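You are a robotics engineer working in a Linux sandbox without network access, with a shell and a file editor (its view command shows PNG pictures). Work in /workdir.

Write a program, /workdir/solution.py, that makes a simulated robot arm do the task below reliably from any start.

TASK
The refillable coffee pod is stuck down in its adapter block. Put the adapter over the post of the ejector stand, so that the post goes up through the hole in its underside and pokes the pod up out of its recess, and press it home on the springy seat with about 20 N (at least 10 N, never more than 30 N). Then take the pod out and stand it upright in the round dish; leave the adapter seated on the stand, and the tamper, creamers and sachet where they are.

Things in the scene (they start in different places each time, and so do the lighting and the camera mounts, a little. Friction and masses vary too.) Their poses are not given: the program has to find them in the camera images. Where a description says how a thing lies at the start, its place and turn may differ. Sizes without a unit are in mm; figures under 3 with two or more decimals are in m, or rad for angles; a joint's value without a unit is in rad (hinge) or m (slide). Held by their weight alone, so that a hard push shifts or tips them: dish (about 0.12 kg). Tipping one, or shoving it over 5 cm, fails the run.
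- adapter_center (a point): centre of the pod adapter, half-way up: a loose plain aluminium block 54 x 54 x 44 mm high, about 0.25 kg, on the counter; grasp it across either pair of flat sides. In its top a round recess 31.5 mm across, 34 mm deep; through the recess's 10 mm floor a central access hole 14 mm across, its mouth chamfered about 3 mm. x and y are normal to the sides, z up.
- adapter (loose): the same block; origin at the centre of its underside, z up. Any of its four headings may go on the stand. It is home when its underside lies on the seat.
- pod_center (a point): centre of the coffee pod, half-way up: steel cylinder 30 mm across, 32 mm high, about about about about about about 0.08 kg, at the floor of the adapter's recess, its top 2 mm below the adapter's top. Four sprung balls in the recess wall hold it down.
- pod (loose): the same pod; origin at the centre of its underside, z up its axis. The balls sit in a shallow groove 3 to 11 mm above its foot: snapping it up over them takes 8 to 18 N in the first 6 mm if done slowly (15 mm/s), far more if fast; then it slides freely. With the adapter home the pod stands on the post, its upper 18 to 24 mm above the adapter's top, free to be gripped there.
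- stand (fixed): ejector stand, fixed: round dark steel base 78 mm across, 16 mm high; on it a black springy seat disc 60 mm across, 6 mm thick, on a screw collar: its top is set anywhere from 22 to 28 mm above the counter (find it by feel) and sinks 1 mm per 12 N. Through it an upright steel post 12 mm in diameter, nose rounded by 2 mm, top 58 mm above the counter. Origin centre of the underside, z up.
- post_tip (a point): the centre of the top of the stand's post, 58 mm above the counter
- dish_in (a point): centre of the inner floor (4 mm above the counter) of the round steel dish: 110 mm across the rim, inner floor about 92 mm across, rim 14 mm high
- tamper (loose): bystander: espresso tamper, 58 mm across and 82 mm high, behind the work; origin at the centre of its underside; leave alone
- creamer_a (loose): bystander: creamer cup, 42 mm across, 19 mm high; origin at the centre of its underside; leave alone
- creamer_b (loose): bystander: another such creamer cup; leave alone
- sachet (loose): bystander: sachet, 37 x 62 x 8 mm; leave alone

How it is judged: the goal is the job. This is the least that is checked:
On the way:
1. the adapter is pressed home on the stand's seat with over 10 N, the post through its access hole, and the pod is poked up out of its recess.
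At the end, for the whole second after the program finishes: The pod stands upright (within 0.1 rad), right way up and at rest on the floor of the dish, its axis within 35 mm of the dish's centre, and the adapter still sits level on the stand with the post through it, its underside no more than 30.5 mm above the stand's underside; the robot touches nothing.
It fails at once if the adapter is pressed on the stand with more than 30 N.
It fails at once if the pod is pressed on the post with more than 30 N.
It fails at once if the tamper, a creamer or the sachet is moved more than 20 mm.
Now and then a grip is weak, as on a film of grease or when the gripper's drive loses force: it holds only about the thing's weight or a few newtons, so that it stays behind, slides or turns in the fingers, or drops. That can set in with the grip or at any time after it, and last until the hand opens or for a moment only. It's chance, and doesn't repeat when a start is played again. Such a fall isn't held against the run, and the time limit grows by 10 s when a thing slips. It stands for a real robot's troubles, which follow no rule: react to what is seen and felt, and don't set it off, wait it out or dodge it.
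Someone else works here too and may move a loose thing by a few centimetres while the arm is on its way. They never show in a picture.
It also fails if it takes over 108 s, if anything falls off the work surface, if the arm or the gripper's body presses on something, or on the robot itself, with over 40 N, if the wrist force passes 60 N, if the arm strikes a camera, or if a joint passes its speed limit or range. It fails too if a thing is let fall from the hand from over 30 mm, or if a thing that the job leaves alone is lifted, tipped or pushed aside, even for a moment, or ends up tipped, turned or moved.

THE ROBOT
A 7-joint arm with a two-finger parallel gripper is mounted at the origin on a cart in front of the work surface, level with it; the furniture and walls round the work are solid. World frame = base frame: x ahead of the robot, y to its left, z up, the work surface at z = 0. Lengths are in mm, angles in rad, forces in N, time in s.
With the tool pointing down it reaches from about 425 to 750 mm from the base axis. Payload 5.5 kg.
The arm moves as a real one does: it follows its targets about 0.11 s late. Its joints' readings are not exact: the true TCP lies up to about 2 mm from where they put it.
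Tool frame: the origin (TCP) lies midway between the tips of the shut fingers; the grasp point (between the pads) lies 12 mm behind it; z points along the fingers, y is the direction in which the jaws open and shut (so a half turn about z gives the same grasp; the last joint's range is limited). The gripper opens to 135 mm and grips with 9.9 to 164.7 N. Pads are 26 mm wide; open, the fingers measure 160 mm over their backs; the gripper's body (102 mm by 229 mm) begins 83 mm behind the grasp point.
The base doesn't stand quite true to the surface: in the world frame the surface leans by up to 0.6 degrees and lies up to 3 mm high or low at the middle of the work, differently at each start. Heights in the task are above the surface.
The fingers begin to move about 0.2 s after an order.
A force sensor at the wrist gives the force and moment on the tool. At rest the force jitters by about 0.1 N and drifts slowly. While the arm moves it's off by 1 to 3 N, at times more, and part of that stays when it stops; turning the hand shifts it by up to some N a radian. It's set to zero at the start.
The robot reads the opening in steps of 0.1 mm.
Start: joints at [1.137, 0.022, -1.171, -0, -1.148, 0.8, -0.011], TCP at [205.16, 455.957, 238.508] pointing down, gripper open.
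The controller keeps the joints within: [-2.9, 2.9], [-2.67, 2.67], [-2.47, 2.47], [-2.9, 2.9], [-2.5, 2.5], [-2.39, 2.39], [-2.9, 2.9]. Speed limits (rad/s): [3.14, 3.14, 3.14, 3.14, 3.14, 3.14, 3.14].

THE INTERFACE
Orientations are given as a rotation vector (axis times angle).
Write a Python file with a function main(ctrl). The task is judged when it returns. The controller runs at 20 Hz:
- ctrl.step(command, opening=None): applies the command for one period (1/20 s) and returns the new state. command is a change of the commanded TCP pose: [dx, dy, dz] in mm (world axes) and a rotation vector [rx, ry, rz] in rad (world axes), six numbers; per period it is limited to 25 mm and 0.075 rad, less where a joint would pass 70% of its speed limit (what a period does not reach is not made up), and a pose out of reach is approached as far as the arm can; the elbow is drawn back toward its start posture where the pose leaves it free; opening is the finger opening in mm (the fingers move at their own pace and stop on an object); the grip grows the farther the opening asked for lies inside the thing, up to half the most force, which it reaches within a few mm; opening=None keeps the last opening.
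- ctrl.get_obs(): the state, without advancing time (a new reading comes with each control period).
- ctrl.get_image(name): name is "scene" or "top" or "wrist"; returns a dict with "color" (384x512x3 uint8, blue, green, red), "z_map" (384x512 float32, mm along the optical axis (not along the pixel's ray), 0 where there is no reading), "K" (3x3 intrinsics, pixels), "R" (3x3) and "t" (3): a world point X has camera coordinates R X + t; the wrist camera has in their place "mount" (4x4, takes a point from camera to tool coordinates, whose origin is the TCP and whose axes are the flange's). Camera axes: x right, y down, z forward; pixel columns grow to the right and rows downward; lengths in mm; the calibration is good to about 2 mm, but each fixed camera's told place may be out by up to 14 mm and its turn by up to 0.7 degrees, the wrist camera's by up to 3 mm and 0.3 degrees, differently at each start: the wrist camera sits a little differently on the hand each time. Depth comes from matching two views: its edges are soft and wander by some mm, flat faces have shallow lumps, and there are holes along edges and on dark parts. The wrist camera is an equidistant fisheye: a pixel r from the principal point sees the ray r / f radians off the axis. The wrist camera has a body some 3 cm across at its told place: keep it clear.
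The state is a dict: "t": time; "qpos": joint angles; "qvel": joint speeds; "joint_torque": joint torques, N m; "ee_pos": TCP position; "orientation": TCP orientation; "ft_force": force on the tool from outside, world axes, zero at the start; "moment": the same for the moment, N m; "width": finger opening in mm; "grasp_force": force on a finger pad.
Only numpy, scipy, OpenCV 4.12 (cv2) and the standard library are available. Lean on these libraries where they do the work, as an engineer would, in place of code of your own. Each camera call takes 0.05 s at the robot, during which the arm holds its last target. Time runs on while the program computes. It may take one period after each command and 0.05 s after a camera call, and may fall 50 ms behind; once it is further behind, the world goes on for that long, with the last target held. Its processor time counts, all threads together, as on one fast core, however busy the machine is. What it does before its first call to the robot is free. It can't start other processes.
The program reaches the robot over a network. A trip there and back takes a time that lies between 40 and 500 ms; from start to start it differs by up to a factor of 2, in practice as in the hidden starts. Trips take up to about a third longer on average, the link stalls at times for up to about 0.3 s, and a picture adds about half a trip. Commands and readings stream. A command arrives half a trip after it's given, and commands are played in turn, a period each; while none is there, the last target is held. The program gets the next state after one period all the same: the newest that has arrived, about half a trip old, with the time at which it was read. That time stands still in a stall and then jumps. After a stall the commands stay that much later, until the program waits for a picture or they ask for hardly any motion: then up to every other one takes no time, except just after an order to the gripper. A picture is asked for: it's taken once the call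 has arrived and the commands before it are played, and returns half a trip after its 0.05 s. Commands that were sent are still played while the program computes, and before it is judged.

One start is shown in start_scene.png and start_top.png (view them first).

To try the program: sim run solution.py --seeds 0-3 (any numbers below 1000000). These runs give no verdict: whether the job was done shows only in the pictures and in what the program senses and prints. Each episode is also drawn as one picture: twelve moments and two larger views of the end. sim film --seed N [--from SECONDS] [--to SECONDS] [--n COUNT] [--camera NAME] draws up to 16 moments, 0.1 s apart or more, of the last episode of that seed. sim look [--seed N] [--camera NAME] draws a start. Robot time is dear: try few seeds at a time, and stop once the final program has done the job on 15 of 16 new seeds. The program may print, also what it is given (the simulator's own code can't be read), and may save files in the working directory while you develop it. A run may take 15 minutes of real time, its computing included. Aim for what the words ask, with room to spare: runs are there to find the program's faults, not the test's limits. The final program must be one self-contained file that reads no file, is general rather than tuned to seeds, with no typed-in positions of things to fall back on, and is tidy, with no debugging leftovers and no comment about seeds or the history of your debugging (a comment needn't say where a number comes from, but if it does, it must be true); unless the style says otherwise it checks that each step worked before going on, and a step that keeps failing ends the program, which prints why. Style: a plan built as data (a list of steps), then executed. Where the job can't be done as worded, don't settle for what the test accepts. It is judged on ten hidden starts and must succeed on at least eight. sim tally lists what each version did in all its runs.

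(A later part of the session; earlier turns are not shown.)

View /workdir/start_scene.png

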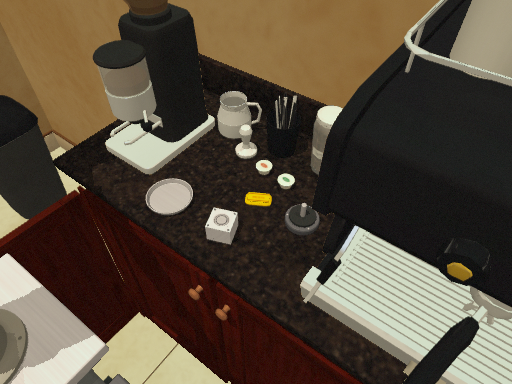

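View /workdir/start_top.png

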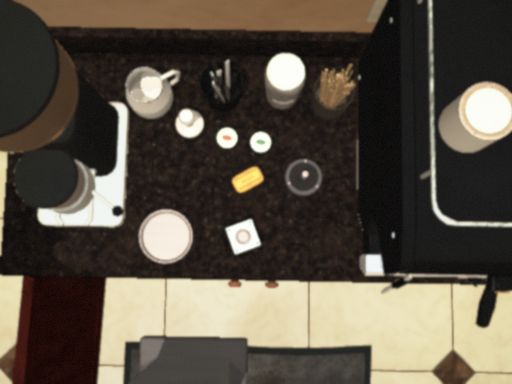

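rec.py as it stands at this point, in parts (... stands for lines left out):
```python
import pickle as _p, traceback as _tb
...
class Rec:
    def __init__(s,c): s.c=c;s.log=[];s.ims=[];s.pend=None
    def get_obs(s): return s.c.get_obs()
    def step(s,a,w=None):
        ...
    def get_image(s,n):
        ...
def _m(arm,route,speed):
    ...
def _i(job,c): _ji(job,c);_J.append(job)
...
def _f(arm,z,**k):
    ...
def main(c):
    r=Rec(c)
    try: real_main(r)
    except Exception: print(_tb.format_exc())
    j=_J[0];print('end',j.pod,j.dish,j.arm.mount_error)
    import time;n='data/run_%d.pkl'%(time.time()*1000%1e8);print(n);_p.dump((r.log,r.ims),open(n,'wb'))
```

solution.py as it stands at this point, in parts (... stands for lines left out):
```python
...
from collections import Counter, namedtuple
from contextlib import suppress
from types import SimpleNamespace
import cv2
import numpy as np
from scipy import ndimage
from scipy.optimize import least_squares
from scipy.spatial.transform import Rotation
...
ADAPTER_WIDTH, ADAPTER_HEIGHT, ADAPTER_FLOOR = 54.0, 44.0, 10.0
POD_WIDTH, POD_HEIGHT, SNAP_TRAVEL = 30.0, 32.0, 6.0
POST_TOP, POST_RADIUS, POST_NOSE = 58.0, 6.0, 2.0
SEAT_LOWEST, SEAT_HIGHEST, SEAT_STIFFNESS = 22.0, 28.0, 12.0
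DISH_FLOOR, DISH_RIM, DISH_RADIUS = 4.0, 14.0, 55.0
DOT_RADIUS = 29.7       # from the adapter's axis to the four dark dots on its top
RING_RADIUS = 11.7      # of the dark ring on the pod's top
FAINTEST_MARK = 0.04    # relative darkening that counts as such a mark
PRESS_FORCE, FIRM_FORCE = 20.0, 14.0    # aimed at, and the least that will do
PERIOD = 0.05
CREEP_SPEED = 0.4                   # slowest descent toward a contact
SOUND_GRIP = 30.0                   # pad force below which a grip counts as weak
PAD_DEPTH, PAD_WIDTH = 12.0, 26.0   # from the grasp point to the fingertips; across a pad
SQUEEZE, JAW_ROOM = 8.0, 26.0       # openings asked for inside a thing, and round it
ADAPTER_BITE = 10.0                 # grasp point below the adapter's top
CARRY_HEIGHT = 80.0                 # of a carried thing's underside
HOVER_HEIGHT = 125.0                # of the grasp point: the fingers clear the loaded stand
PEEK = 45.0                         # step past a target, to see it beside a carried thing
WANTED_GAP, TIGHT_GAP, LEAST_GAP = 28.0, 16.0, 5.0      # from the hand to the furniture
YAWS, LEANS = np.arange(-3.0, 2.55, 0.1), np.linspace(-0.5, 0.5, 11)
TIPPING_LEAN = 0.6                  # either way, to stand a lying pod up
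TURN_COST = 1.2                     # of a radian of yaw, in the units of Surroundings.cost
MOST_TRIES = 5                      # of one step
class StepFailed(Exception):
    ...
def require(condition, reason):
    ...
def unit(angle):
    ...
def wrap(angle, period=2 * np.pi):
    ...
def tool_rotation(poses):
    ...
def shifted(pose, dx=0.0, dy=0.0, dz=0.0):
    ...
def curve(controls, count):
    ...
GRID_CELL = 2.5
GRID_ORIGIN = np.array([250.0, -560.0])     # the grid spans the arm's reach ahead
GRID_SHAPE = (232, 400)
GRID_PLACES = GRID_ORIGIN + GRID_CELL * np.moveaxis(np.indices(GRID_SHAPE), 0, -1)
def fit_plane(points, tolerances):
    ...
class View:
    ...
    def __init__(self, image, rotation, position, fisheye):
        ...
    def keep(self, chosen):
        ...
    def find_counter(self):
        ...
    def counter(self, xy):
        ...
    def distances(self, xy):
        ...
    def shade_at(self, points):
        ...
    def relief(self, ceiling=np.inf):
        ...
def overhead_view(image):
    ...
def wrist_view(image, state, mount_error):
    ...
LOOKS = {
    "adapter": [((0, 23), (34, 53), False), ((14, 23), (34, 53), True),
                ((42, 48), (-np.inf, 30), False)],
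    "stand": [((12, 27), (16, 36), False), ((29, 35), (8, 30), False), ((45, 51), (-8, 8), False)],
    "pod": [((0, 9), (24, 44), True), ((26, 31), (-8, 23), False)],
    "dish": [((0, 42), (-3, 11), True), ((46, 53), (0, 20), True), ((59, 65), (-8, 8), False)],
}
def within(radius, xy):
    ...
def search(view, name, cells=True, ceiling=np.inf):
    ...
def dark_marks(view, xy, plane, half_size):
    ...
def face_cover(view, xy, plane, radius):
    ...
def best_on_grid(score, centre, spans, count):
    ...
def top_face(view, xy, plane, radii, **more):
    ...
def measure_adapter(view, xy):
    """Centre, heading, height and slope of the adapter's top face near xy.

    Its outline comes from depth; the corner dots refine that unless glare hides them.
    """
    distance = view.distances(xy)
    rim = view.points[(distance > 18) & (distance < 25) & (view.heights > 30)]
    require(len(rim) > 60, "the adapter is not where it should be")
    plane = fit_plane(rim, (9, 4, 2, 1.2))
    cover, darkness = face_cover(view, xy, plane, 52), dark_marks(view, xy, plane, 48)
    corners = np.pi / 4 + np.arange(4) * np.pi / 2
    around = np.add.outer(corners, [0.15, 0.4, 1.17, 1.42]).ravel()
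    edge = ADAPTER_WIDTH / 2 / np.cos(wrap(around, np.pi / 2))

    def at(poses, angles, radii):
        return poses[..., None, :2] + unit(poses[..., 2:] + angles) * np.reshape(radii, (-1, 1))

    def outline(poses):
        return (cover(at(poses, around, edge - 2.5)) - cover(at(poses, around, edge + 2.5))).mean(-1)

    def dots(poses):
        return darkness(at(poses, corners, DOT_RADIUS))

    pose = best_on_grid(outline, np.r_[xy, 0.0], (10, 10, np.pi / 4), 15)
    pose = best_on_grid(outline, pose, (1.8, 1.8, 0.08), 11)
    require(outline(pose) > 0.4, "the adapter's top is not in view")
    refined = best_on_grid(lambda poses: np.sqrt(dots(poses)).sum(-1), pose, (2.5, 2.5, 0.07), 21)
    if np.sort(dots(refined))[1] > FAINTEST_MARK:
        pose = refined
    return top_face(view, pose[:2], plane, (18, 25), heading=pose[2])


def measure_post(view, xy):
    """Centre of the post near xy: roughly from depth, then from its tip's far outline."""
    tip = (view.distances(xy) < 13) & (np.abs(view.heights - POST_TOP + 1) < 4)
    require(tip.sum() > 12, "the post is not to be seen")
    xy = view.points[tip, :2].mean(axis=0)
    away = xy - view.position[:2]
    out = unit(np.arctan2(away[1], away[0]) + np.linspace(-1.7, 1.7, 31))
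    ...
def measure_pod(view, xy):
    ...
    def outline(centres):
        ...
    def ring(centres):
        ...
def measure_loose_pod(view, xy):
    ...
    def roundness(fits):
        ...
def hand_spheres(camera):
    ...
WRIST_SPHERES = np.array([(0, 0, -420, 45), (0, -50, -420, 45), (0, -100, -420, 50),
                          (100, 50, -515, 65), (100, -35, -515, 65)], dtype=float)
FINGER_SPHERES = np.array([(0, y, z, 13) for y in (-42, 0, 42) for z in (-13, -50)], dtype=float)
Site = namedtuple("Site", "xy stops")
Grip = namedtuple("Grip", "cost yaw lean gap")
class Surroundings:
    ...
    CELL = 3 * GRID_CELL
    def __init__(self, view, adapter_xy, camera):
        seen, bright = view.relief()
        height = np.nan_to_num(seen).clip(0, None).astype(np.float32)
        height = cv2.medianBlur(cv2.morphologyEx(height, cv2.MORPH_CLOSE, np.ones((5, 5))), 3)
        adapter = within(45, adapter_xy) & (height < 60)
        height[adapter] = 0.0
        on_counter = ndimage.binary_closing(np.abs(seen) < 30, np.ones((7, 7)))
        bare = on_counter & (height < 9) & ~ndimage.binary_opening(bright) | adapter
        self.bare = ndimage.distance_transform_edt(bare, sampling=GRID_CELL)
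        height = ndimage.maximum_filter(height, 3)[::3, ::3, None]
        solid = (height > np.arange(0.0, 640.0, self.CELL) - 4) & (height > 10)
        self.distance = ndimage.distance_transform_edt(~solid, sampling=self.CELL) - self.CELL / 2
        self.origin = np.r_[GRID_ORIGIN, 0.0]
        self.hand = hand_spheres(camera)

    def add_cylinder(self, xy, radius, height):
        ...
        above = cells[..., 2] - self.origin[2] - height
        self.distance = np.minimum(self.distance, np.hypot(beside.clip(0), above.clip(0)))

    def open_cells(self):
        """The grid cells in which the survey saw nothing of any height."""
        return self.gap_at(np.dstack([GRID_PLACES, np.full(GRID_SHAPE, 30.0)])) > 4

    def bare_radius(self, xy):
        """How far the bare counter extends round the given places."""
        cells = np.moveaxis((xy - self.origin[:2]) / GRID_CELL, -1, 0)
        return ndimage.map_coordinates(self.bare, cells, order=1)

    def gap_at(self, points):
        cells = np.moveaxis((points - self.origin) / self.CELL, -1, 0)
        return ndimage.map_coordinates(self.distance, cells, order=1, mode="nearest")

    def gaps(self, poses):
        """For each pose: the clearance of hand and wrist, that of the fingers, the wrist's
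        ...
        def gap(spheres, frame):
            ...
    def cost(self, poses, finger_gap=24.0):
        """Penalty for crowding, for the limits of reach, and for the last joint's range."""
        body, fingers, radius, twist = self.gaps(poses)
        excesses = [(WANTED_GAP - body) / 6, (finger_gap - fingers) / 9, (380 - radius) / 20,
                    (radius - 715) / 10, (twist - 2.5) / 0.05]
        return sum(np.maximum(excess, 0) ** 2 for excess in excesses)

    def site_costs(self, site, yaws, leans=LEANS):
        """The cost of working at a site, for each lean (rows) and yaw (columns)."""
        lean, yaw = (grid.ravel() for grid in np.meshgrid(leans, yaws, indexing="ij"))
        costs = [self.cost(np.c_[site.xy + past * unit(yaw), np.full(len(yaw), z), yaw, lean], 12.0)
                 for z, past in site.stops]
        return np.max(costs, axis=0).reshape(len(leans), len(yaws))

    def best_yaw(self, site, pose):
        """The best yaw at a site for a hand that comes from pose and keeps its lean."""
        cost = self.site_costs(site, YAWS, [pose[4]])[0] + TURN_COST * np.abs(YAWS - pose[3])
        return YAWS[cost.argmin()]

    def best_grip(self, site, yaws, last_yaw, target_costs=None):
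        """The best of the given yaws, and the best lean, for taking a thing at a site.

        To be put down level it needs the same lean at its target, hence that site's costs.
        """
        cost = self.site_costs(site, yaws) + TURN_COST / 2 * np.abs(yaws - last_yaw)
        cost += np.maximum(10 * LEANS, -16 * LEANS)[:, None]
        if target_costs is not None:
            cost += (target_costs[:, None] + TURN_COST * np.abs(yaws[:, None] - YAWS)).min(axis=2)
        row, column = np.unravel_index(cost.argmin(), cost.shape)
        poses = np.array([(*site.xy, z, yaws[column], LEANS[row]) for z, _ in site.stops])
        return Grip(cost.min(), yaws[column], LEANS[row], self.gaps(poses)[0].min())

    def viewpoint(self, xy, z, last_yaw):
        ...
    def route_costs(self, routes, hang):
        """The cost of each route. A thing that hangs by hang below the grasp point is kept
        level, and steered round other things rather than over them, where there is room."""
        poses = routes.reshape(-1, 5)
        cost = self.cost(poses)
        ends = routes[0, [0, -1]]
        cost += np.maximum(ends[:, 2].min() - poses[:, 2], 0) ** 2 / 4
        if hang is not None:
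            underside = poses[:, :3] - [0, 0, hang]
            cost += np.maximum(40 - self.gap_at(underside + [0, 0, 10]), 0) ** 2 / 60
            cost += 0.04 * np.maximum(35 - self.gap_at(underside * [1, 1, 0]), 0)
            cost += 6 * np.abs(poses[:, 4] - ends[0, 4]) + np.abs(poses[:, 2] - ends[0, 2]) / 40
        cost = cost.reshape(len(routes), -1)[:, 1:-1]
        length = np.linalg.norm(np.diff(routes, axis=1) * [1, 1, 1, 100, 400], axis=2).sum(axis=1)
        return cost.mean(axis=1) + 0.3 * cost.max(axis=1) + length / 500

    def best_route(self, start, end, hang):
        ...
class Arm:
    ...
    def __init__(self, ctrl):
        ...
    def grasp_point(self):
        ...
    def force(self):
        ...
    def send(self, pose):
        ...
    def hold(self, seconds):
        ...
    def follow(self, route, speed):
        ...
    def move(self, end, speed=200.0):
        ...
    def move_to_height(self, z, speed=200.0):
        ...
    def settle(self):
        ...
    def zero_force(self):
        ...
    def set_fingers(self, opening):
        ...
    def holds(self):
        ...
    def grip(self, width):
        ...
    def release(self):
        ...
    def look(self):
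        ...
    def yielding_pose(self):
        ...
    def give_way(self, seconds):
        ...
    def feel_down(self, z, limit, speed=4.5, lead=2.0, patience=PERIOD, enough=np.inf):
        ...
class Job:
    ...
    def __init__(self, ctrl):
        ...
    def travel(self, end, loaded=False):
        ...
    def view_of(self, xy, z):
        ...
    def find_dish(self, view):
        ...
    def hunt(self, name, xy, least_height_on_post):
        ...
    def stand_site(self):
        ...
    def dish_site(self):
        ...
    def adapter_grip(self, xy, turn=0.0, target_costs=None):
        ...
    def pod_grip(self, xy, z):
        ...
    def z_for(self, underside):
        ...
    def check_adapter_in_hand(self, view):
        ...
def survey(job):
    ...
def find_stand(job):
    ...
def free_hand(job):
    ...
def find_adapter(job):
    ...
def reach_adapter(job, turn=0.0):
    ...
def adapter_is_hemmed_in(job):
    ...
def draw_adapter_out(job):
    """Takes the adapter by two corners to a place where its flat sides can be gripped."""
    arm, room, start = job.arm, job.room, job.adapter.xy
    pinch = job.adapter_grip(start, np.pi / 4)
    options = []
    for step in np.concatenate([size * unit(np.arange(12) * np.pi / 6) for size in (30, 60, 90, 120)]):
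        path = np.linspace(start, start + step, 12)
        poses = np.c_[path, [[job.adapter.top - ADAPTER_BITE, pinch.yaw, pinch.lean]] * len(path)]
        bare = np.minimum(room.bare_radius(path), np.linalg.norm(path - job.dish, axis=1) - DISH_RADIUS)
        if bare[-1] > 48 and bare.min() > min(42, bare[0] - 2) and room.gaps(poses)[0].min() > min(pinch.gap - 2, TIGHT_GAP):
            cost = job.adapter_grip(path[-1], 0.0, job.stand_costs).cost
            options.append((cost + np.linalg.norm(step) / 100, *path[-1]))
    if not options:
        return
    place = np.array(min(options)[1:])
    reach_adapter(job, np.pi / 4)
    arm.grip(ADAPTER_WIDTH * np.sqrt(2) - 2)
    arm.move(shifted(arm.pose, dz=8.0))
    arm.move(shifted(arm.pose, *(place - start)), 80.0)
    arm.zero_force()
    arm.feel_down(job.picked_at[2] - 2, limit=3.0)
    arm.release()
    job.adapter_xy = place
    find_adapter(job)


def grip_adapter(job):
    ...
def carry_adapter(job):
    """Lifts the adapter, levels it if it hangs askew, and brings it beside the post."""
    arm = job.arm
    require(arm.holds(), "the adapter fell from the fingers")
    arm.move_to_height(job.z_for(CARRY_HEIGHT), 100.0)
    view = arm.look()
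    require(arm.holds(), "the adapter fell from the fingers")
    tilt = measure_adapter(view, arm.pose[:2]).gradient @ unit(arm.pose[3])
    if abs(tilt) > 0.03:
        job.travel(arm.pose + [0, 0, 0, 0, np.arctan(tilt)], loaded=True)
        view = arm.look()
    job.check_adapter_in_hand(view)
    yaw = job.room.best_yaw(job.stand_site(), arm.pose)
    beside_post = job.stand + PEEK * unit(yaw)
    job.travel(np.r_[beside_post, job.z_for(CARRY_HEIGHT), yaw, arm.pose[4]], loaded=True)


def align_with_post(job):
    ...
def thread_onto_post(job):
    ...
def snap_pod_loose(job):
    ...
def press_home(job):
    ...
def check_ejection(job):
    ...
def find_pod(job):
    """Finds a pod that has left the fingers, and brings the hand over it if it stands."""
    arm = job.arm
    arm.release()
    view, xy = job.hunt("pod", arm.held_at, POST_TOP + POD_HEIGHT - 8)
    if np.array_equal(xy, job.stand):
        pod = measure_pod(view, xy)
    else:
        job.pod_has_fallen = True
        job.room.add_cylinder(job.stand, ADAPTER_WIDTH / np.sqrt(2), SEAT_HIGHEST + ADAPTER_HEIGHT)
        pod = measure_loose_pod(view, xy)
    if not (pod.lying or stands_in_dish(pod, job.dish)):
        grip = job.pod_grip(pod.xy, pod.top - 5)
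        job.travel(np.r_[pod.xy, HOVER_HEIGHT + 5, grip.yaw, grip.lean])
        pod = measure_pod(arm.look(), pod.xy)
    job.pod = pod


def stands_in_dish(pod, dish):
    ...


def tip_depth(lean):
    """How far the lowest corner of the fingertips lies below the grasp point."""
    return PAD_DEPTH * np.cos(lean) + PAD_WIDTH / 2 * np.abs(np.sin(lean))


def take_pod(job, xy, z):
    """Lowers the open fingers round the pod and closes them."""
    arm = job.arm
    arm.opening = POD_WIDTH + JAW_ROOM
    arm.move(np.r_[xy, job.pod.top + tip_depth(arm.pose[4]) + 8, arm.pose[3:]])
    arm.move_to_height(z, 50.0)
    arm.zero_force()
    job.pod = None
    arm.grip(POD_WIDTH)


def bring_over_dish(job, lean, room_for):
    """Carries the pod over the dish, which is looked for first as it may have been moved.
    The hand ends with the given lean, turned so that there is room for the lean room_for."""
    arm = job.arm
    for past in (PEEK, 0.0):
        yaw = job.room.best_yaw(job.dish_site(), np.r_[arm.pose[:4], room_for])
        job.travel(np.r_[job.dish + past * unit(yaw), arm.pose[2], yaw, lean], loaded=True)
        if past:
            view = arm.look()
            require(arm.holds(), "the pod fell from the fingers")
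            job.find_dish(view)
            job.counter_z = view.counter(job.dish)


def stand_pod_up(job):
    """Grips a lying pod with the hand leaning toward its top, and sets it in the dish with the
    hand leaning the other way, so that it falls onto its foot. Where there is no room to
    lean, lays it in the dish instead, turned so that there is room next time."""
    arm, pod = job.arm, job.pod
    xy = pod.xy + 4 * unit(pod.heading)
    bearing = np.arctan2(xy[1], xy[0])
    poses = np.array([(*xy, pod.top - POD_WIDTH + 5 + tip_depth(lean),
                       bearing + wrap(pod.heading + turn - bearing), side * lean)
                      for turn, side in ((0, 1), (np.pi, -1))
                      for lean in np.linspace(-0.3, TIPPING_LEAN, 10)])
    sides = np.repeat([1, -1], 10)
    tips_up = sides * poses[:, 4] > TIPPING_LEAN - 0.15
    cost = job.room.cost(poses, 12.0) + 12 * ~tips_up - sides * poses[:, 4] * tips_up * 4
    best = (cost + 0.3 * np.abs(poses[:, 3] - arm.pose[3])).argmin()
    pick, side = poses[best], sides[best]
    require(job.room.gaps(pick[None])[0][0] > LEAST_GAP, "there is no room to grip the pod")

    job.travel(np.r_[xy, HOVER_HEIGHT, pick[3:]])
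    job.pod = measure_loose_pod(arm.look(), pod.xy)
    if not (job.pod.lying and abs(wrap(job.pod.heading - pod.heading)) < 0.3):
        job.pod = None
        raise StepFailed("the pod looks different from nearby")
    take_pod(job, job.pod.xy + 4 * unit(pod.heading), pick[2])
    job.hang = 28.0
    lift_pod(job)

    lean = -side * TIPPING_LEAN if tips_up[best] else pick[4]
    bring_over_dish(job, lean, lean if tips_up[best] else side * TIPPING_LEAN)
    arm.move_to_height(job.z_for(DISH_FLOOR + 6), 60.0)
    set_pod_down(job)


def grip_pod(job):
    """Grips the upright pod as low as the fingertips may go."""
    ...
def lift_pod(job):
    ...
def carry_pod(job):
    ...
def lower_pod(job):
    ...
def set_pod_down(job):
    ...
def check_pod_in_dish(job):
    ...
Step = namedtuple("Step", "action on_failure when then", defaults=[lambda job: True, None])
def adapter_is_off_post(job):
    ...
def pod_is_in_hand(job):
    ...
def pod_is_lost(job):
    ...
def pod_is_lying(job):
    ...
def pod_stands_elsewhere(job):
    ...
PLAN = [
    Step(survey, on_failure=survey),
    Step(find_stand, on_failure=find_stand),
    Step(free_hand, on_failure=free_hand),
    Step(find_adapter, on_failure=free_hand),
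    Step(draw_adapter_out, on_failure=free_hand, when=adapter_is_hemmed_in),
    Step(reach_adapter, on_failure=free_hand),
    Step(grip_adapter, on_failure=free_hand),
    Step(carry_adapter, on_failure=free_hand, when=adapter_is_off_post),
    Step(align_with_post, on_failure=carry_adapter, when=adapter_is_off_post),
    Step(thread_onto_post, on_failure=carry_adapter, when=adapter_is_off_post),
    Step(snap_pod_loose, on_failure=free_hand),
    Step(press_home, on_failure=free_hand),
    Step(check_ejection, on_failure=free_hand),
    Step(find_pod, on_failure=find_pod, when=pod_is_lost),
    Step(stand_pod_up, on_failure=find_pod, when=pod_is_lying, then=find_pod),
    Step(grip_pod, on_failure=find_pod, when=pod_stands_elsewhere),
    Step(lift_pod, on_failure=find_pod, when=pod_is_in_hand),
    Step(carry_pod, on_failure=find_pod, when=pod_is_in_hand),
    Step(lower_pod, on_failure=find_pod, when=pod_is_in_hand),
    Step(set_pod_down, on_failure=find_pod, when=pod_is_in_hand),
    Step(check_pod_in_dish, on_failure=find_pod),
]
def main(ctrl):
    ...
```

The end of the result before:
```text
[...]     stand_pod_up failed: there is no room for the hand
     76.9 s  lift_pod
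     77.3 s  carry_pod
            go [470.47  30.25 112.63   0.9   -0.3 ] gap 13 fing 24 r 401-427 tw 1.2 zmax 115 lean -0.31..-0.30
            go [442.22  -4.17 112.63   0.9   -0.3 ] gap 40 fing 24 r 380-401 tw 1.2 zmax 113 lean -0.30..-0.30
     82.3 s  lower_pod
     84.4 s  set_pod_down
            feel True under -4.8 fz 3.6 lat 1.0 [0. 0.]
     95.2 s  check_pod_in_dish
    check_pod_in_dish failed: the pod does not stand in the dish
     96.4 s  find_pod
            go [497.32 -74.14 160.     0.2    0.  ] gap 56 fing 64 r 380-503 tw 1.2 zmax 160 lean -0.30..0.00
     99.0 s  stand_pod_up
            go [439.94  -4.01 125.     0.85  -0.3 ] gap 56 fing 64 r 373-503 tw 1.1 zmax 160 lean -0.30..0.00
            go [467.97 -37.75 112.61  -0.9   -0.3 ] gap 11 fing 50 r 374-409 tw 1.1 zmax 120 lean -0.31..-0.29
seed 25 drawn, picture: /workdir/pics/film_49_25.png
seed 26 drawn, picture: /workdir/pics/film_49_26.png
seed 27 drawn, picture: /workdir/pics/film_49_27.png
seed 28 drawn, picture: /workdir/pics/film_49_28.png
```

```bash
cd /workdir; awk '/^seed 2[78]:/{p=1} /check_ejection/{p=0} p' o.txt | cut -c1-170; sim film --seed 27 --from 5 --to 30 --n 12; sim film --seed 25 --from 44 --to 50 --n 8 --camera top
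```

View /workdir/pics/film_49_27.png

```text
seed 27: stopped at 108.01 s: out of time (108.01 s, 1.27 s of it while the program computed)
  peaks (forces smoothed over 0.04 s; joint_speed as a share of its limit): {'wrist_N': 36.41, 'joint_speed': 0.43}; upsets: ['dish was moved 32 mm at 3.7 s']
  printed:
      0.0 s  survey
      0.0 s  find_stand
            go [627.54 -63.19 200.    -1.     0.  ] gap 25 fing 52 r 410-631 tw 0.9 zmax 250 lean -0.02..0.00
      6.1 s  free_hand
      6.1 s  find_adapter
            go [ 494.64 -197.65  160.     -0.2     0.  ] gap 53 fing 86 r 533-631 tw 0.9 zmax 200 lean 0.00..0.00
      8.6 s  reach_adapter
            go [ 436.54 -268.57   84.59    1.47    0.2 ] gap 42 fing 73 r 483-544 tw 1.9 zmax 160 lean 0.00..0.20
     13.8 s  grip_adapter
    grip_adapter failed: the grip is weak
     16.4 s  free_hand
     16.4 s  find_adapter
            go [ 446.97 -212.97  160.      0.6     0.  ] gap 40 fing 95 r 481-506 tw 1.9 zmax 160 lean 0.00..0.20
     18.7 s  reach_adapter
            go [ 431.46 -268.94   84.69    1.47    0.2 ] gap 43 fing 77 r 479-505 tw 1.9 zmax 160 lean 0.00..0.20
     22.9 s  grip_adapter
     24.0 s  carry_adapter
            go [671.63 -43.   118.24  -0.9    0.2 ] gap 34 fing 28 r 478-730 tw 1.9 zmax 122 lean 0.18..0.20
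     29.9 s  align_with_post
     32.5 s  thread_onto_post
            feel False under 50.8 fz 0.3 lat 0.9 [0. 0.]
     35.8 s  snap_pod_loose
            feel False under 37.8 fz 11.5 lat 2.0 [0. 0.]
     40.1 s  press_home
            feel True under 21.2 fz 18.0 lat 4.4 [-0.06  0.25]
    pressed home with 18.4 N
seed 28: stopped at 108.01 s: out of time (108.01 s, 1.31 s of it while the program computed)
  peaks (forces smoothed over 0.04 s; joint_speed as a share of its limit): {'wrist_N': 24.59, 'joint_speed': 0.58}
  printed:
      0.0 s  survey
      0.0 s  find_stand
            go [ 630.86 -194.52  200.      0.6     0.  ] gap 30 fing 36 r 417-660 tw 0.9 zmax 250 lean -0.00..0.01
      5.5 s  free_hand
      5.5 s  find_adapter
            go [ 603.1  -118.25  160.      0.      0.  ] gap 63 fing 66 r 615-660 tw 0.9 zmax 200 lean 0.00..0.00
      7.6 s  reach_adapter
            go [560.45 -74.26  85.66  -2.9    0.5 ] gap 32 fing 57 r 390-648 tw 2.5 zmax 160 lean 0.00..0.50
     14.0 s  grip_adapter
     15.1 s  carry_adapter
            go [ 601.08 -282.94  114.89    2.2     0.5 ] gap 24 fing 64 r 395-623 tw 2.5 zmax 122 lean 0.36..0.50
     23.6 s  align_with_post
     26.5 s  thread_onto_post
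            feel False under 51.0 fz 9.3 lat 3.6 [0.01 0.05]
     30.0 s  snap_pod_loose
            feel False under 38.0 fz 16.1 lat 8.1 [-0.51  0.47]
     34.7 s  press_home
            feel True under 20.7 fz 20.0 lat 12.2 [-0.15  0.18]
    pressed home with 24.5 N
picture: /workdir/pics/part_2_27.png
picture: /workdir/pics/part_3_25.png
```

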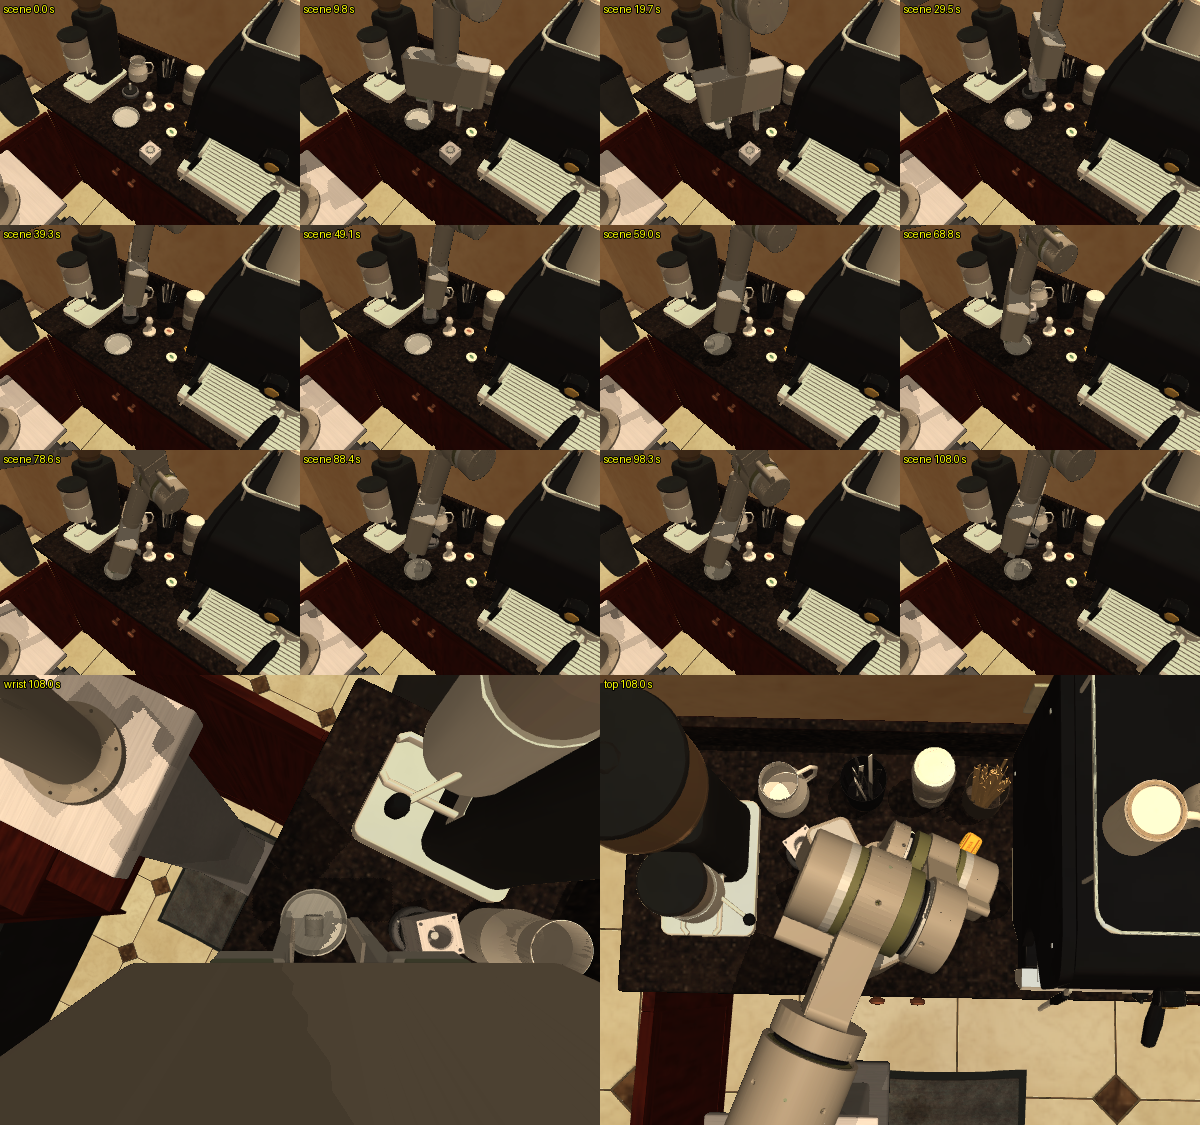

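```bash
cd /workdir; cat > t11.py <<'E'
import solution
from solution import *
import pickle,glob
np.set_printoptions(precision=1,suppress=True,linewidth=200)
for f in sorted(glob.glob('data/run_1[56]*')):
    log,ims=pickle.load(open(f,'rb'));t=np.array([l[2]['t'] for l in log]);C=np.cumsum([l[0][:3] for l in log],0);P=np.array([l[2]['ee_pos'] for l in log]);F=np.array([l[2]['ft_force'] for l in log])
    W=[(im,o) for n,im,o in ims if n=='wrist' and 52<o['width']<55]
    for (i1,o1),(i2,o2) in zip(W,W[1:]):
        d=o2['ee_pos']-o1['ee_pos']
        if 38<np.hypot(*d[:2])<52 and -50<d[2]<-35:
          try:
            R=Rotation.from_rotvec(o1['orientation']);g=o1['ee_pos']-R.apply([0,0,12]);yaw,_=np.arctan2(*(-R.apply([1,0,0]))[1::-1]),0;M=np.array([unit(yaw),unit(yaw+np.pi/2)]);lean=np.arcsin(-R.apply([0,0,1])[:2]@unit(yaw))
            v=wrist_view(i1,o1,np.zeros(3));a=measure_adapter(v,g[:2]);p=measure_post(v,g[:2]-45*unit(yaw))
            solution.FAINTEST_MARK=9;ad=measure_adapter(v,g[:2]);solution.FAINTEST_MARK=.04
            pd=v.points[(v.distances(p)<13)&(abs(v.heights-57)<4),:2].mean(0)
            seat=(v.distances(p)<45)&(v.heights>12)&(v.heights<32)
            v2=wrist_view(i2,o2,np.zeros(3));a2=measure_adapter(v2,a.xy+d[:2])
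            k1,k2=np.searchsorted(t,[o1['t'],o2['t']]);km=k1+np.argmax(P[k1:,2]<o1['ee_pos'][2]-21)
            print(f[9:17],'lean %.1f'%lean,'dots-depth',M@(a.xy-ad.xy),'post-depth',M@(p-pd),'moved@entry-want',M@(P[km,:2]-P[k1,:2]-(p-a.xy)),'final-post',M@(a2.xy-p),'Flat',M@(F[k2]-F[km-8])[:2],'entry fz %.1f'%(F[km:km+30,2]-F[km-8,2]).max())
          except StepFailed as e: print(f,e)
E
python3 t11.py
```

View /workdir/pics/part_3_25.png

```text
15131467 lean 0.2 dots-depth [ 0.5 -0.2] post-depth [-0.3  0.6] moved@entry-want [0.6 0.5] final-post [0.5 0.1] Flat [ 0.3 -0.1] entry fz 1.0
15419654 lean -0.0 dots-depth [ 2.5 -0.4] post-depth [1.  0.5] moved@entry-want [-0.1  0.2] final-post [ 0.3 -0.1] Flat [-0.2 -0.2] entry fz 0.3
15503077 lean 0.1 dots-depth [ 0.9 -0. ] post-depth [ 0.1 -0.1] moved@entry-want [-0.4  0.7] final-post [-0.2 -0.1] Flat [-0.2  0.1] entry fz 2.3
15507124 lean 0.1 dots-depth [ 0.7 -0.3] post-depth [0.3 0.7] moved@entry-want [-0.2 -0.5] final-post [ 0.  -0.6] Flat [ 0.3 -0.2] entry fz 0.2
15535912 lean 0.5 dots-depth [ 0.3 -0.2] post-depth [ 0.2 -0. ] moved@entry-want [-0.2  1.3] final-post [0.4 0.5] Flat [ 0.9 -0.8] entry fz 0.1
15543847 lean 0.1 dots-depth [ 0.5 -0.1] post-depth [ 0.1 -0.1] moved@entry-want [-0.4 -0.6] final-post [ 0.2 -0.2] Flat [-0.3 -0.2] entry fz 0.0
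15601153 lean 0.2 dots-depth [ 0.4 -0.4] post-depth [-0.   0.9] moved@entry-want [-0.5  0. ] final-post [0.4 0.1] Flat [-0.1 -0.6] entry fz 0.6
15763481 lean 0.2 dots-depth [0.3 0.6] post-depth [-0.1  0.6] moved@entry-want [-0.6 -0. ] final-post [ 0.4 -0.3] Flat [0.3 0.5] entry fz 0.1
15765026 lean -0.0 dots-depth [0.  0.2] post-depth [0.6 0.4] moved@entry-want [-0.  -0.3] final-post [-0.7 -0.8] Flat [ 0.6 -0.7] entry fz 0.4
15767253 lean 0.1 dots-depth [ 0.1 -0.3] post-depth [0.5 0.1] moved@entry-want [-0.6 -1. ] final-post [ 0.1 -0.4] Flat [ 0.1 -0.4] entry fz 1.2
15769621 lean -0.0 dots-depth [0.6 0.4] post-depth [1.  0.4] moved@entry-want [1.4 0.2] final-post [ 0.3 -0.2] Flat [-1.8  1.5] entry fz 0.9
15839135 lean 0.1 dots-depth [ 0.4 -0.8] post-depth [0.2 0.5] moved@entry-want [ 0.3 -0.1] final-post [0.5 0.2] Flat [-0.1 -0.1] entry fz 1.1
15855002 lean 0.2 dots-depth [0.3 0.2] post-depth [0.2 0.4] moved@entry-want [-0.3 -0.5] final-post [ 0.3 -0. ] Flat [ 0.2 -0.1] entry fz 0.4
15870855 lean 0.3 dots-depth [0.5 0.2] post-depth [-0.2  0.4] moved@entry-want [ 0.2 -1.4] final-post [ 0.5 -0.4] Flat [0.3 0.5] entry fz 4.5
15873651 lean 0.2 dots-depth [-0.1 -0.2] post-depth [-0.3  0.2] moved@entry-want [-0.7  0.4] final-post [-0.4 -0.2] Flat [0.2 0.1] entry fz 0.7
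15915766 lean -0.0 dots-depth [0.2 0.9] post-depth [1.1 0.1] moved@entry-want [0.4 0.4] final-post [0.2 0.3] Flat [ 0.1 -0.3] entry fz 0.6
15957419 lean -0.5 dots-depth [0.8 0.5] post-depth [2.9 0.1] moved@entry-want [-0.7 -0.4] final-post [-0.1  0.1] Flat [ 0.6 -0.2] entry fz 0.2
16132480 lean 0.1 dots-depth [0.6 0.5] post-depth [0.3 0.3] moved@entry-want [ 0.8 -0.5] final-post [ 0.6 -0.6] Flat [ 0.5 -0.7] entry fz 1.7
16149966 lean -0.1 dots-depth [0.5 0.7] post-depth [1.2 0.2] moved@entry-want [0.3 1. ] final-post [0. 0.] Flat [ 0.1 -0.5] entry fz 0.6
16173834 lean 0.3 dots-depth [0.  0.2] post-depth [-0.9  0.8] moved@entry-want [ 0.1 -0.3] final-post [-0.2 -0.6] Flat [0.6 1.8] entry fz 0.6
16288630 lean 0.4 dots-depth [ 2.4 -0.6] post-depth [-0.8  0.1] moved@entry-want [ 0.1 -0.2] final-post [-1.1 -0.6] Flat [0.1 3.3] entry fz 9.0
16602297 lean 0.5 dots-depth [ 0.4 -1.4] post-depth [0.7 0.1] moved@entry-want [ 0.7 -0.7] final-post [0.  0.4] Flat [-0.2 -0.7] entry fz 0.3
16622422 lean -0.0 dots-depth [0.8 0.1] post-depth [ 1.  -0.3] moved@entry-want [0.9 0.6] final-post [0.1 0.1] Flat [ 0.4 -0.3] entry fz 1.4
```

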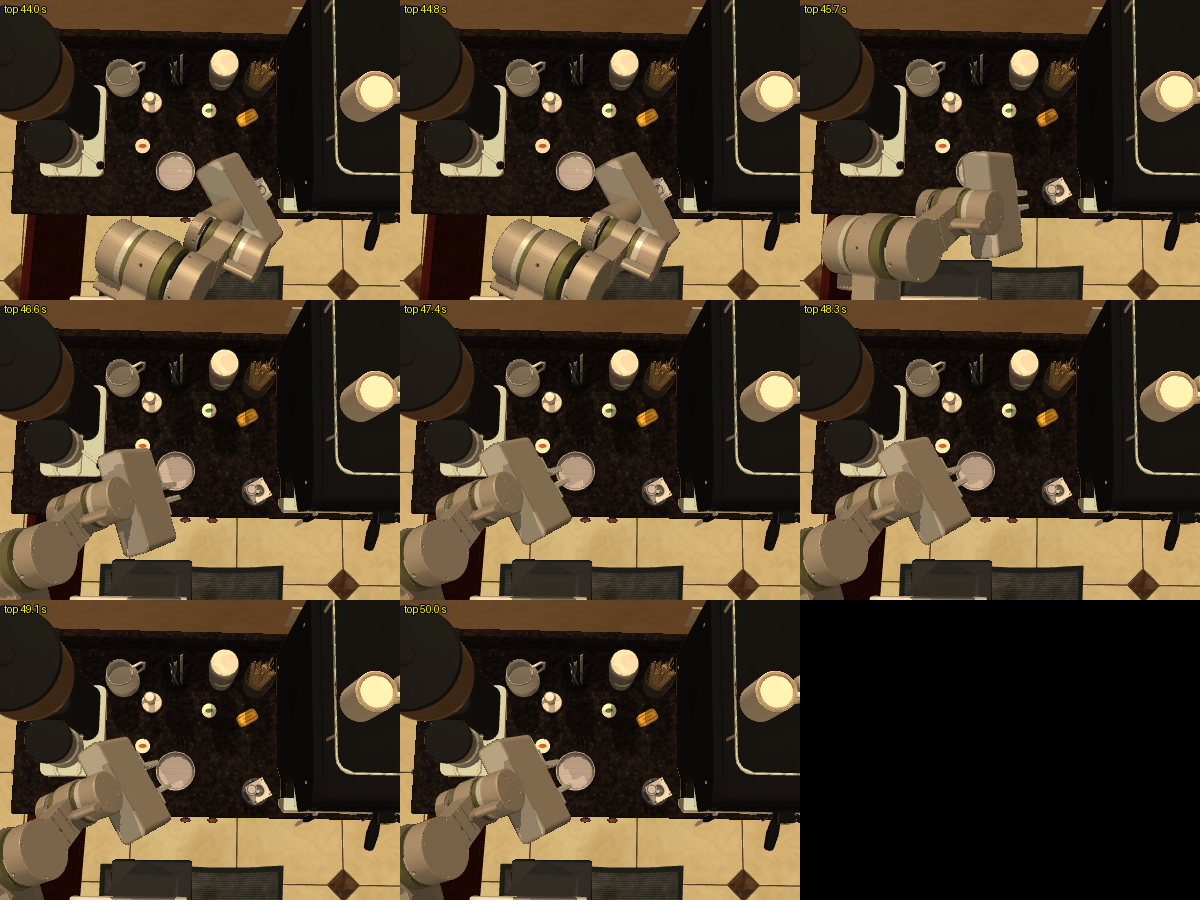

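```bash
cd /workdir; python3 - <<'E'
s=open('solution.py').read()
def between(a,b,new):
    global s
    i=s.index(a);j=s.index(b,i);s=s[:i]+new+s[j:]
def rep(a,b):
    global s
    assert a in s,a
    s=s.replace(a,b)
between('    def dots(poses):','    return top_face(view, pose[:2]','''    def dots(poses):
        return darkness(at(poses, corners, DOT_RADIUS))

    pose = best_on_grid(outline, np.r_[xy, 0.0], (10, 10, np.pi / 4), 15)
    pose = best_on_grid(outline, pose, (1.8, 1.8, 0.08), 11)
    require(outline(pose) > 0.4, "the adapter's top is not in view")
    refined = best_on_grid(lambda poses: np.sqrt(dots(poses)).sum(-1), pose, (4.5, 4.5, 0.08), 19)
    away = unit(np.arctan2(*(pose[:2] - view.position[:2])[::-1]) + np.array([-1.0, 0.0, 1.0]))
    unhidden = cover(at(refined, corners, DOT_RADIUS)[:, None] + 3.5 * away).min(axis=1) > 0.3
    usable = unhidden & (dots(refined) > FAINTEST_MARK)
    if usable.sum() >= 2:
        pose = best_on_grid(lambda poses: np.sqrt(dots(poses))[:, usable].sum(-1), refined,
                            (1.2, 1.2, 0.03), 13)
''')
rep('''        excesses = [(WANTED_GAP - body) / 6, (finger_gap - fingers) / 9, (380 - radius) / 20,
                    (radius''','''        excesses = [(WANTED_GAP - body) / 6, 2 * LEAST_GAP - body, (finger_gap - fingers) / 9,
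                    (380 - radius) / 25, (radius''')
rep('np.full(GRID_SHAPE, 30.0)])) > 4','np.full(GRID_SHAPE, 18.0)])) > 4')
rep('''        self.bare = ndimage''','''        self.inland = ndimage.distance_transform_edt(np.nan_to_num(height + on_counter) > 0,
                                                     sampling=GRID_CELL)
        self.bare = ndimage''')
rep('''        self.inland = ndimage.distance_transform_edt(np.nan_to_num(height + on_counter) > 0,
                                                     sampling=GRID_CELL)
''','''        counter = ndimage.binary_fill_holes(on_counter | (height > 9))
        self.inland = ndimage.distance_transform_edt(counter, sampling=GRID_CELL)
''')
between('    def bare_radius(','    def gap_at','''    def lookup(self, field, xy):
        """Values of bare or inland: how far the bare counter, or the counter, extends round xy."""
        cells = np.moveaxis((xy - self.origin[:2]) / GRID_CELL, -1, 0)
        return ndimage.map_coordinates(field, cells, order=1)

''')
rep('room.bare_radius(path)','room.lookup(room.bare, path)')
rep('''            cost += 6 * np.abs''','''            cost += np.maximum(70 - self.lookup(self.inland, poses[:, :2]), 0) ** 2 / 150
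            cost += 6 * np.abs''')
rep('''is kept
        level, and steered round other things rather than over them, where there is room."""''','''is kept
        level, away from the counter's edge and not over other things, where there is room."""''')
between('    if np.array_equal(xy, job.stand):\n        pod =','    if not (pod.lying or','''    pod = measure_loose_pod(view, xy)
    if not np.array_equal(xy, job.stand):
        job.pod_has_fallen = True
        job.room.add_cylinder(job.stand, ADAPTER_WIDTH / np.sqrt(2), SEAT_HIGHEST + ADAPTER_HEIGHT)
''')
rep('POST_TOP + POD_HEIGHT - 8)','SEAT_HIGHEST + ADAPTER_HEIGHT + 2)')
between('def take_pod(','def bring_over_dish','''def take_pod(job, xy, z):
    """Lowers the open fingers round the pod and closes them. A fallen pod may lie against
    something, so there the fingers feel their way."""
    arm = job.arm
    tips = tip_depth(arm.pose[4])
    arm.opening = POD_WIDTH + JAW_ROOM
    arm.move(np.r_[xy, job.pod.top + tips + 8, arm.pose[3:]])
    arm.move_to_height(job.pod.top + tips - 12 if job.pod.lying else z, 50.0)
    arm.zero_force()
    arm.feel_down(z, limit=4.0)
    job.pod = None
    arm.grip(POD_WIDTH)


''')
rep('''A fallen pod may lie against
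    something''','''A lying pod may have rolled
    against something''')
rep('''        pod = measure_pod(arm.look(), pod.xy)''','''        pod = measure_pod(arm.look(), pod.xy)''')
rep('''    job.pod = measure_loose_pod(arm.look(), pod.xy)
    if not (job.pod.lying and abs(wrap(job.pod.heading - pod.heading)) < 0.3):
        job.pod = None
        raise StepFailed("the pod looks different from nearby")
''','''    job.pod = None
    job.pod = measure_loose_pod(arm.look(), pod.xy)
    require(job.pod.lying and abs(wrap(job.pod.heading - pod.heading)) < 0.3
            and np.linalg.norm(job.pod.xy - pod.xy) < 8, "the pod looks different from nearby")
''')
rep('''    job.hang = 28.0
''','''    job.hang = arm.pose[2] - (pod.top - POD_WIDTH)
''')
rep('''    lean = -side * TIPPING_LEAN if tips_up[best] else pick[4]
    bring_over_dish(job, lean, lean if tips_up[best] else side * TIPPING_LEAN)
''','''    if tips_up[best]:
        job.hang += 7.0         # the foot swings down
        bring_over_dish(job, -side * TIPPING_LEAN, -side * TIPPING_LEAN)
    else:
        bring_over_dish(job, pick[4], side * TIPPING_LEAN)
''')
rep('''    for past in (PEEK, 0.0):
        yaw = job.room.best_yaw(job.dish_site(), np.r_[arm.pose[:4], room_for])
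''','''    for past in (PEEK, 0.0):
        yaw = job.room.best_yaw(job.dish_site(), arm.pose[3], {lean, room_for})
''')
between('    def best_yaw(','    def best_grip','''    def best_yaw(self, site, last_yaw, leans):
        """The yaw that leaves most room at a site for all the given leans."""
        cost = self.site_costs(site, YAWS, list(leans)).max(axis=0)
        return YAWS[(cost + TURN_COST * np.abs(YAWS - last_yaw)).argmin()]

''')
rep('best_yaw(job.stand_site(), arm.pose)','best_yaw(job.stand_site(), arm.pose[3], [arm.pose[4]])')
rep('{lean, room_for}','[lean, room_for]');rep('list(leans)','leans')
open('solution.py','w').write(s)
r=open('rec.py').read()
r=r.replace('''    except Exception: print(_tb.format_exc())
''','''    except BaseException: print(_tb.format_exc()[-400:])
''')
open('rec.py','w').write(r)
E
sed -i 's/best_yaw(\(job.[a-z_]*()\),job.arm.pose)/best_yaw(\1,job.arm.pose[3],[job.arm.pose[4]])/' t6.py
cat >> t6.py <<'E'
  for L in (.6,-.6):
    y=job.room.best_yaw(job.dish_site(),0,[L]);print('      tip',L,round(y,1),np.hstack(job.room.gaps(np.array([[*job.dish,31,y,L],[*(job.dish+45*unit(y)),112,y,L]]))))
E
python3 t6.py | grep "tip\|FAIL"; python3 t11.py | cut -c1-150; python3 - <<'E'
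import pickle
from solution import *
log,ims=pickle.load(open('data/run_16602297.pkl','rb'))
T=[]
for n,im,o in ims[-2:]:
    v=wrist_view(im,o,np.zeros(3));S=np.array([444.45,-342.68]);print(np.percentile(v.heights[v.distances(S)<14],[10,50,90]));T.append(im['color'])
cv2.imwrite('m.png',cv2.resize(np.hstack(T),None,fx=1.8,fy=1.8))
E
```

View /workdir/m.png

```text
      tip 0.6 -2.3 [ 49.26  35.26   6.72  80.45 455.73 456.23   1.6    1.52]
      tip -0.6 0.8 [ 49.12  48.45   6.57  81.1  446.16 452.04   1.5    1.42]
      tip 0.6 -2.7 [ 32.55  40.11   0.08  81.08 496.08 471.34   2.1    2.03]
      tip -0.6 0.0 [ 30.94  73.28   0.08  46.64 435.39 478.11   0.4    0.36]
      tip 0.6 1.5 [ 37.99  23.75   1.22  78.2  561.32 562.81   1.58   1.51]
      tip -0.6 -0.7 [ 49.04  24.38   1.27  51.67 387.8  430.04   0.44   0.4 ]
      tip 0.6 -2.2 [ 31.34  44.84   1.47  81.13 461.87 466.32   1.53   1.45]
      tip -0.6 0.6 [ 61.69  67.97   1.41  75.62 384.24 400.49   1.31   1.22]
      tip 0.6 -2.2 [ 31.62  30.88   5.92  74.74 474.77 480.19   1.51   1.43]
      tip -0.6 0.9 [ 38.04  35.34   4.79  67.39 465.21 465.88   1.6    1.52]
      tip 0.6 -2.5 [ 26.42 104.45   0.42  67.24 358.35 349.87   1.78   1.68]
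      tip -0.6 0.6 [ 30.35  62.69   0.73  57.87 349.13 365.     1.32   1.22]
      tip 0.6 -2.7 [ 44.51  72.18   7.98  76.11 452.88 427.62   2.12   2.04]
      tip -0.6 0.3 [ 36.49  61.61   8.37  58.68 428.65 462.81   0.84   0.77]
      tip 0.6 -2.5 [ 60.45  71.83   2.36  81.08 383.36 373.65   1.8    1.7 ]
      tip -0.6 0.6 [ 64.05  92.63   2.99  81.08 374.21 390.88   1.3    1.21]
      tip 0.6 -2.2 [ 53.4   39.78   0.08  81.25 479.16 474.99   1.69   1.61]
      tip -0.6 0.7 [ 32.19  23.3    0.31  37.19 425.75 445.79   1.22   1.14]
      tip 0.6 -2.4 [ 36.7   74.98   1.61  81.03 422.48 409.19   1.86   1.78]
      tip -0.6 0.7 [ 31.93  26.62   2.2   49.61 413.57 433.13   1.23   1.15]
15131467 lean 0.2 dots-depth [ 0.5 -0.2] post-depth [-0.3  0.6] moved@entry-want [0.6 0.5] final-post [0.5 0.1] Flat [ 0.3 -0.1] entry fz 1.0
15419654 lean -0.0 dots-depth [ 1.6 -0.1] post-depth [1.  0.5] moved@entry-want [-0.9  0.4] final-post [-0.   0.3] Flat [-0.2 -0.2] entry fz 0.3
15503077 lean 0.1 dots-depth [0.9 0. ] post-depth [ 0.1 -0.1] moved@entry-want [-0.3  0.7] final-post [-0.2 -0.1] Flat [-0.2  0.1] entry fz 2.3
15507124 lean 0.1 dots-depth [ 0.6 -0.5] post-depth [0.3 0.7] moved@entry-want [-0.3 -0.7] final-post [-0.1 -0.5] Flat [ 0.3 -0.2] entry fz 0.2
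15535912 lean 0.5 dots-depth [ 0.3 -0.2] post-depth [ 0.2 -0. ] moved@entry-want [-0.2  1.2] final-post [0.4 0.5] Flat [ 0.9 -0.8] entry fz 0.1
15543847 lean 0.1 dots-depth [ 0.5 -0.1] post-depth [ 0.1 -0.1] moved@entry-want [-0.4 -0.6] final-post [ 0.2 -0.2] Flat [-0.3 -0.2] entry fz 0.0
15601153 lean 0.2 dots-depth [ 0.3 -0.4] post-depth [-0.   0.9] moved@entry-want [-0.5  0. ] final-post [0.6 0.2] Flat [-0.1 -0.6] entry fz 0.6
15763481 lean 0.2 dots-depth [0.3 0.6] post-depth [-0.1  0.6] moved@entry-want [-0.6 -0. ] final-post [ 0.4 -0. ] Flat [0.3 0.5] entry fz 0.1
15765026 lean -0.0 dots-depth [0.1 0.3] post-depth [0.6 0.4] moved@entry-want [-0.  -0.3] final-post [-0.6 -0.8] Flat [ 0.6 -0.7] entry fz 0.4
15767253 lean 0.1 dots-depth [ 0.1 -0.3] post-depth [0.5 0.1] moved@entry-want [-0.6 -0.9] final-post [-0.1 -0.3] Flat [ 0.1 -0.4] entry fz 1.2
15769621 lean -0.0 dots-depth [0.6 0.4] post-depth [1.  0.4] moved@entry-want [1.4 0.2] final-post [ 0.3 -0.2] Flat [-1.8  1.5] entry fz 0.9
15839135 lean 0.1 dots-depth [ 0.5 -0.8] post-depth [0.2 0.5] moved@entry-want [ 0.4 -0.1] final-post [0.3 0.3] Flat [-0.1 -0.1] entry fz 1.1
15855002 lean 0.2 dots-depth [0.3 0.3] post-depth [0.2 0.4] moved@entry-want [-0.2 -0.4] final-post [ 0.3 -0.1] Flat [ 0.2 -0.1] entry fz 0.4
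15870855 lean 0.3 dots-depth [0.4 0.4] post-depth [-0.2  0.4] moved@entry-want [ 0.1 -1.2] final-post [ 0.7 -0.4] Flat [0.3 0.5] entry fz 4.5
15873651 lean 0.2 dots-depth [-0.1 -0.2] post-depth [-0.3  0.2] moved@entry-want [-0.7  0.4] final-post [-0.3 -0.2] Flat [0.2 0.1] entry fz 0.7
15915766 lean -0.0 dots-depth [0.4 0.9] post-depth [1.1 0.1] moved@entry-want [0.6 0.4] final-post [0.  0.2] Flat [ 0.1 -0.3] entry fz 0.6
15957419 lean -0.5 dots-depth [0.7 0.7] post-depth [2.9 0.1] moved@entry-want [-0.8 -0.2] final-post [-0.2 -0. ] Flat [ 0.6 -0.2] entry fz 0.2
16132480 lean 0.1 dots-depth [0.5 0.5] post-depth [0.3 0.3] moved@entry-want [ 0.8 -0.6] final-post [ 0.6 -0.5] Flat [ 0.5 -0.7] entry fz 1.7
16149966 lean -0.1 dots-depth [0.5 0.7] post-depth [1.2 0.2] moved@entry-want [0.3 1. ] final-post [ 0.  -0.1] Flat [ 0.1 -0.5] entry fz 0.6
16173834 lean 0.3 dots-depth [0.  0.1] post-depth [-0.9  0.8] moved@entry-want [ 0.1 -0.5] final-post [-0.3 -0.8] Flat [0.6 1.8] entry fz 0.6
16288630 lean 0.4 dots-depth [ 3.4 -1. ] post-depth [-0.8  0.1] moved@entry-want [ 1.  -0.6] final-post [-0.5 -0.9] Flat [0.1 3.3] entry fz 9.0
16602297 lean 0.5 dots-depth [ 0.4 -1.4] post-depth [0.7 0.1] moved@entry-want [ 0.7 -0.7] final-post [0.  0.3] Flat [-0.2 -0.7] entry fz 0.3
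16622422 lean -0.0 dots-depth [0.8 0. ] post-depth [ 1.  -0.3] moved@entry-want [1.  0.5] final-post [0.2 0. ] Flat [ 0.4 -0.3] entry fz 1.4
[ 36.11129597  57.43020765 101.95135069]
[ 35.78186921  53.8985888  101.8326526 ]
```

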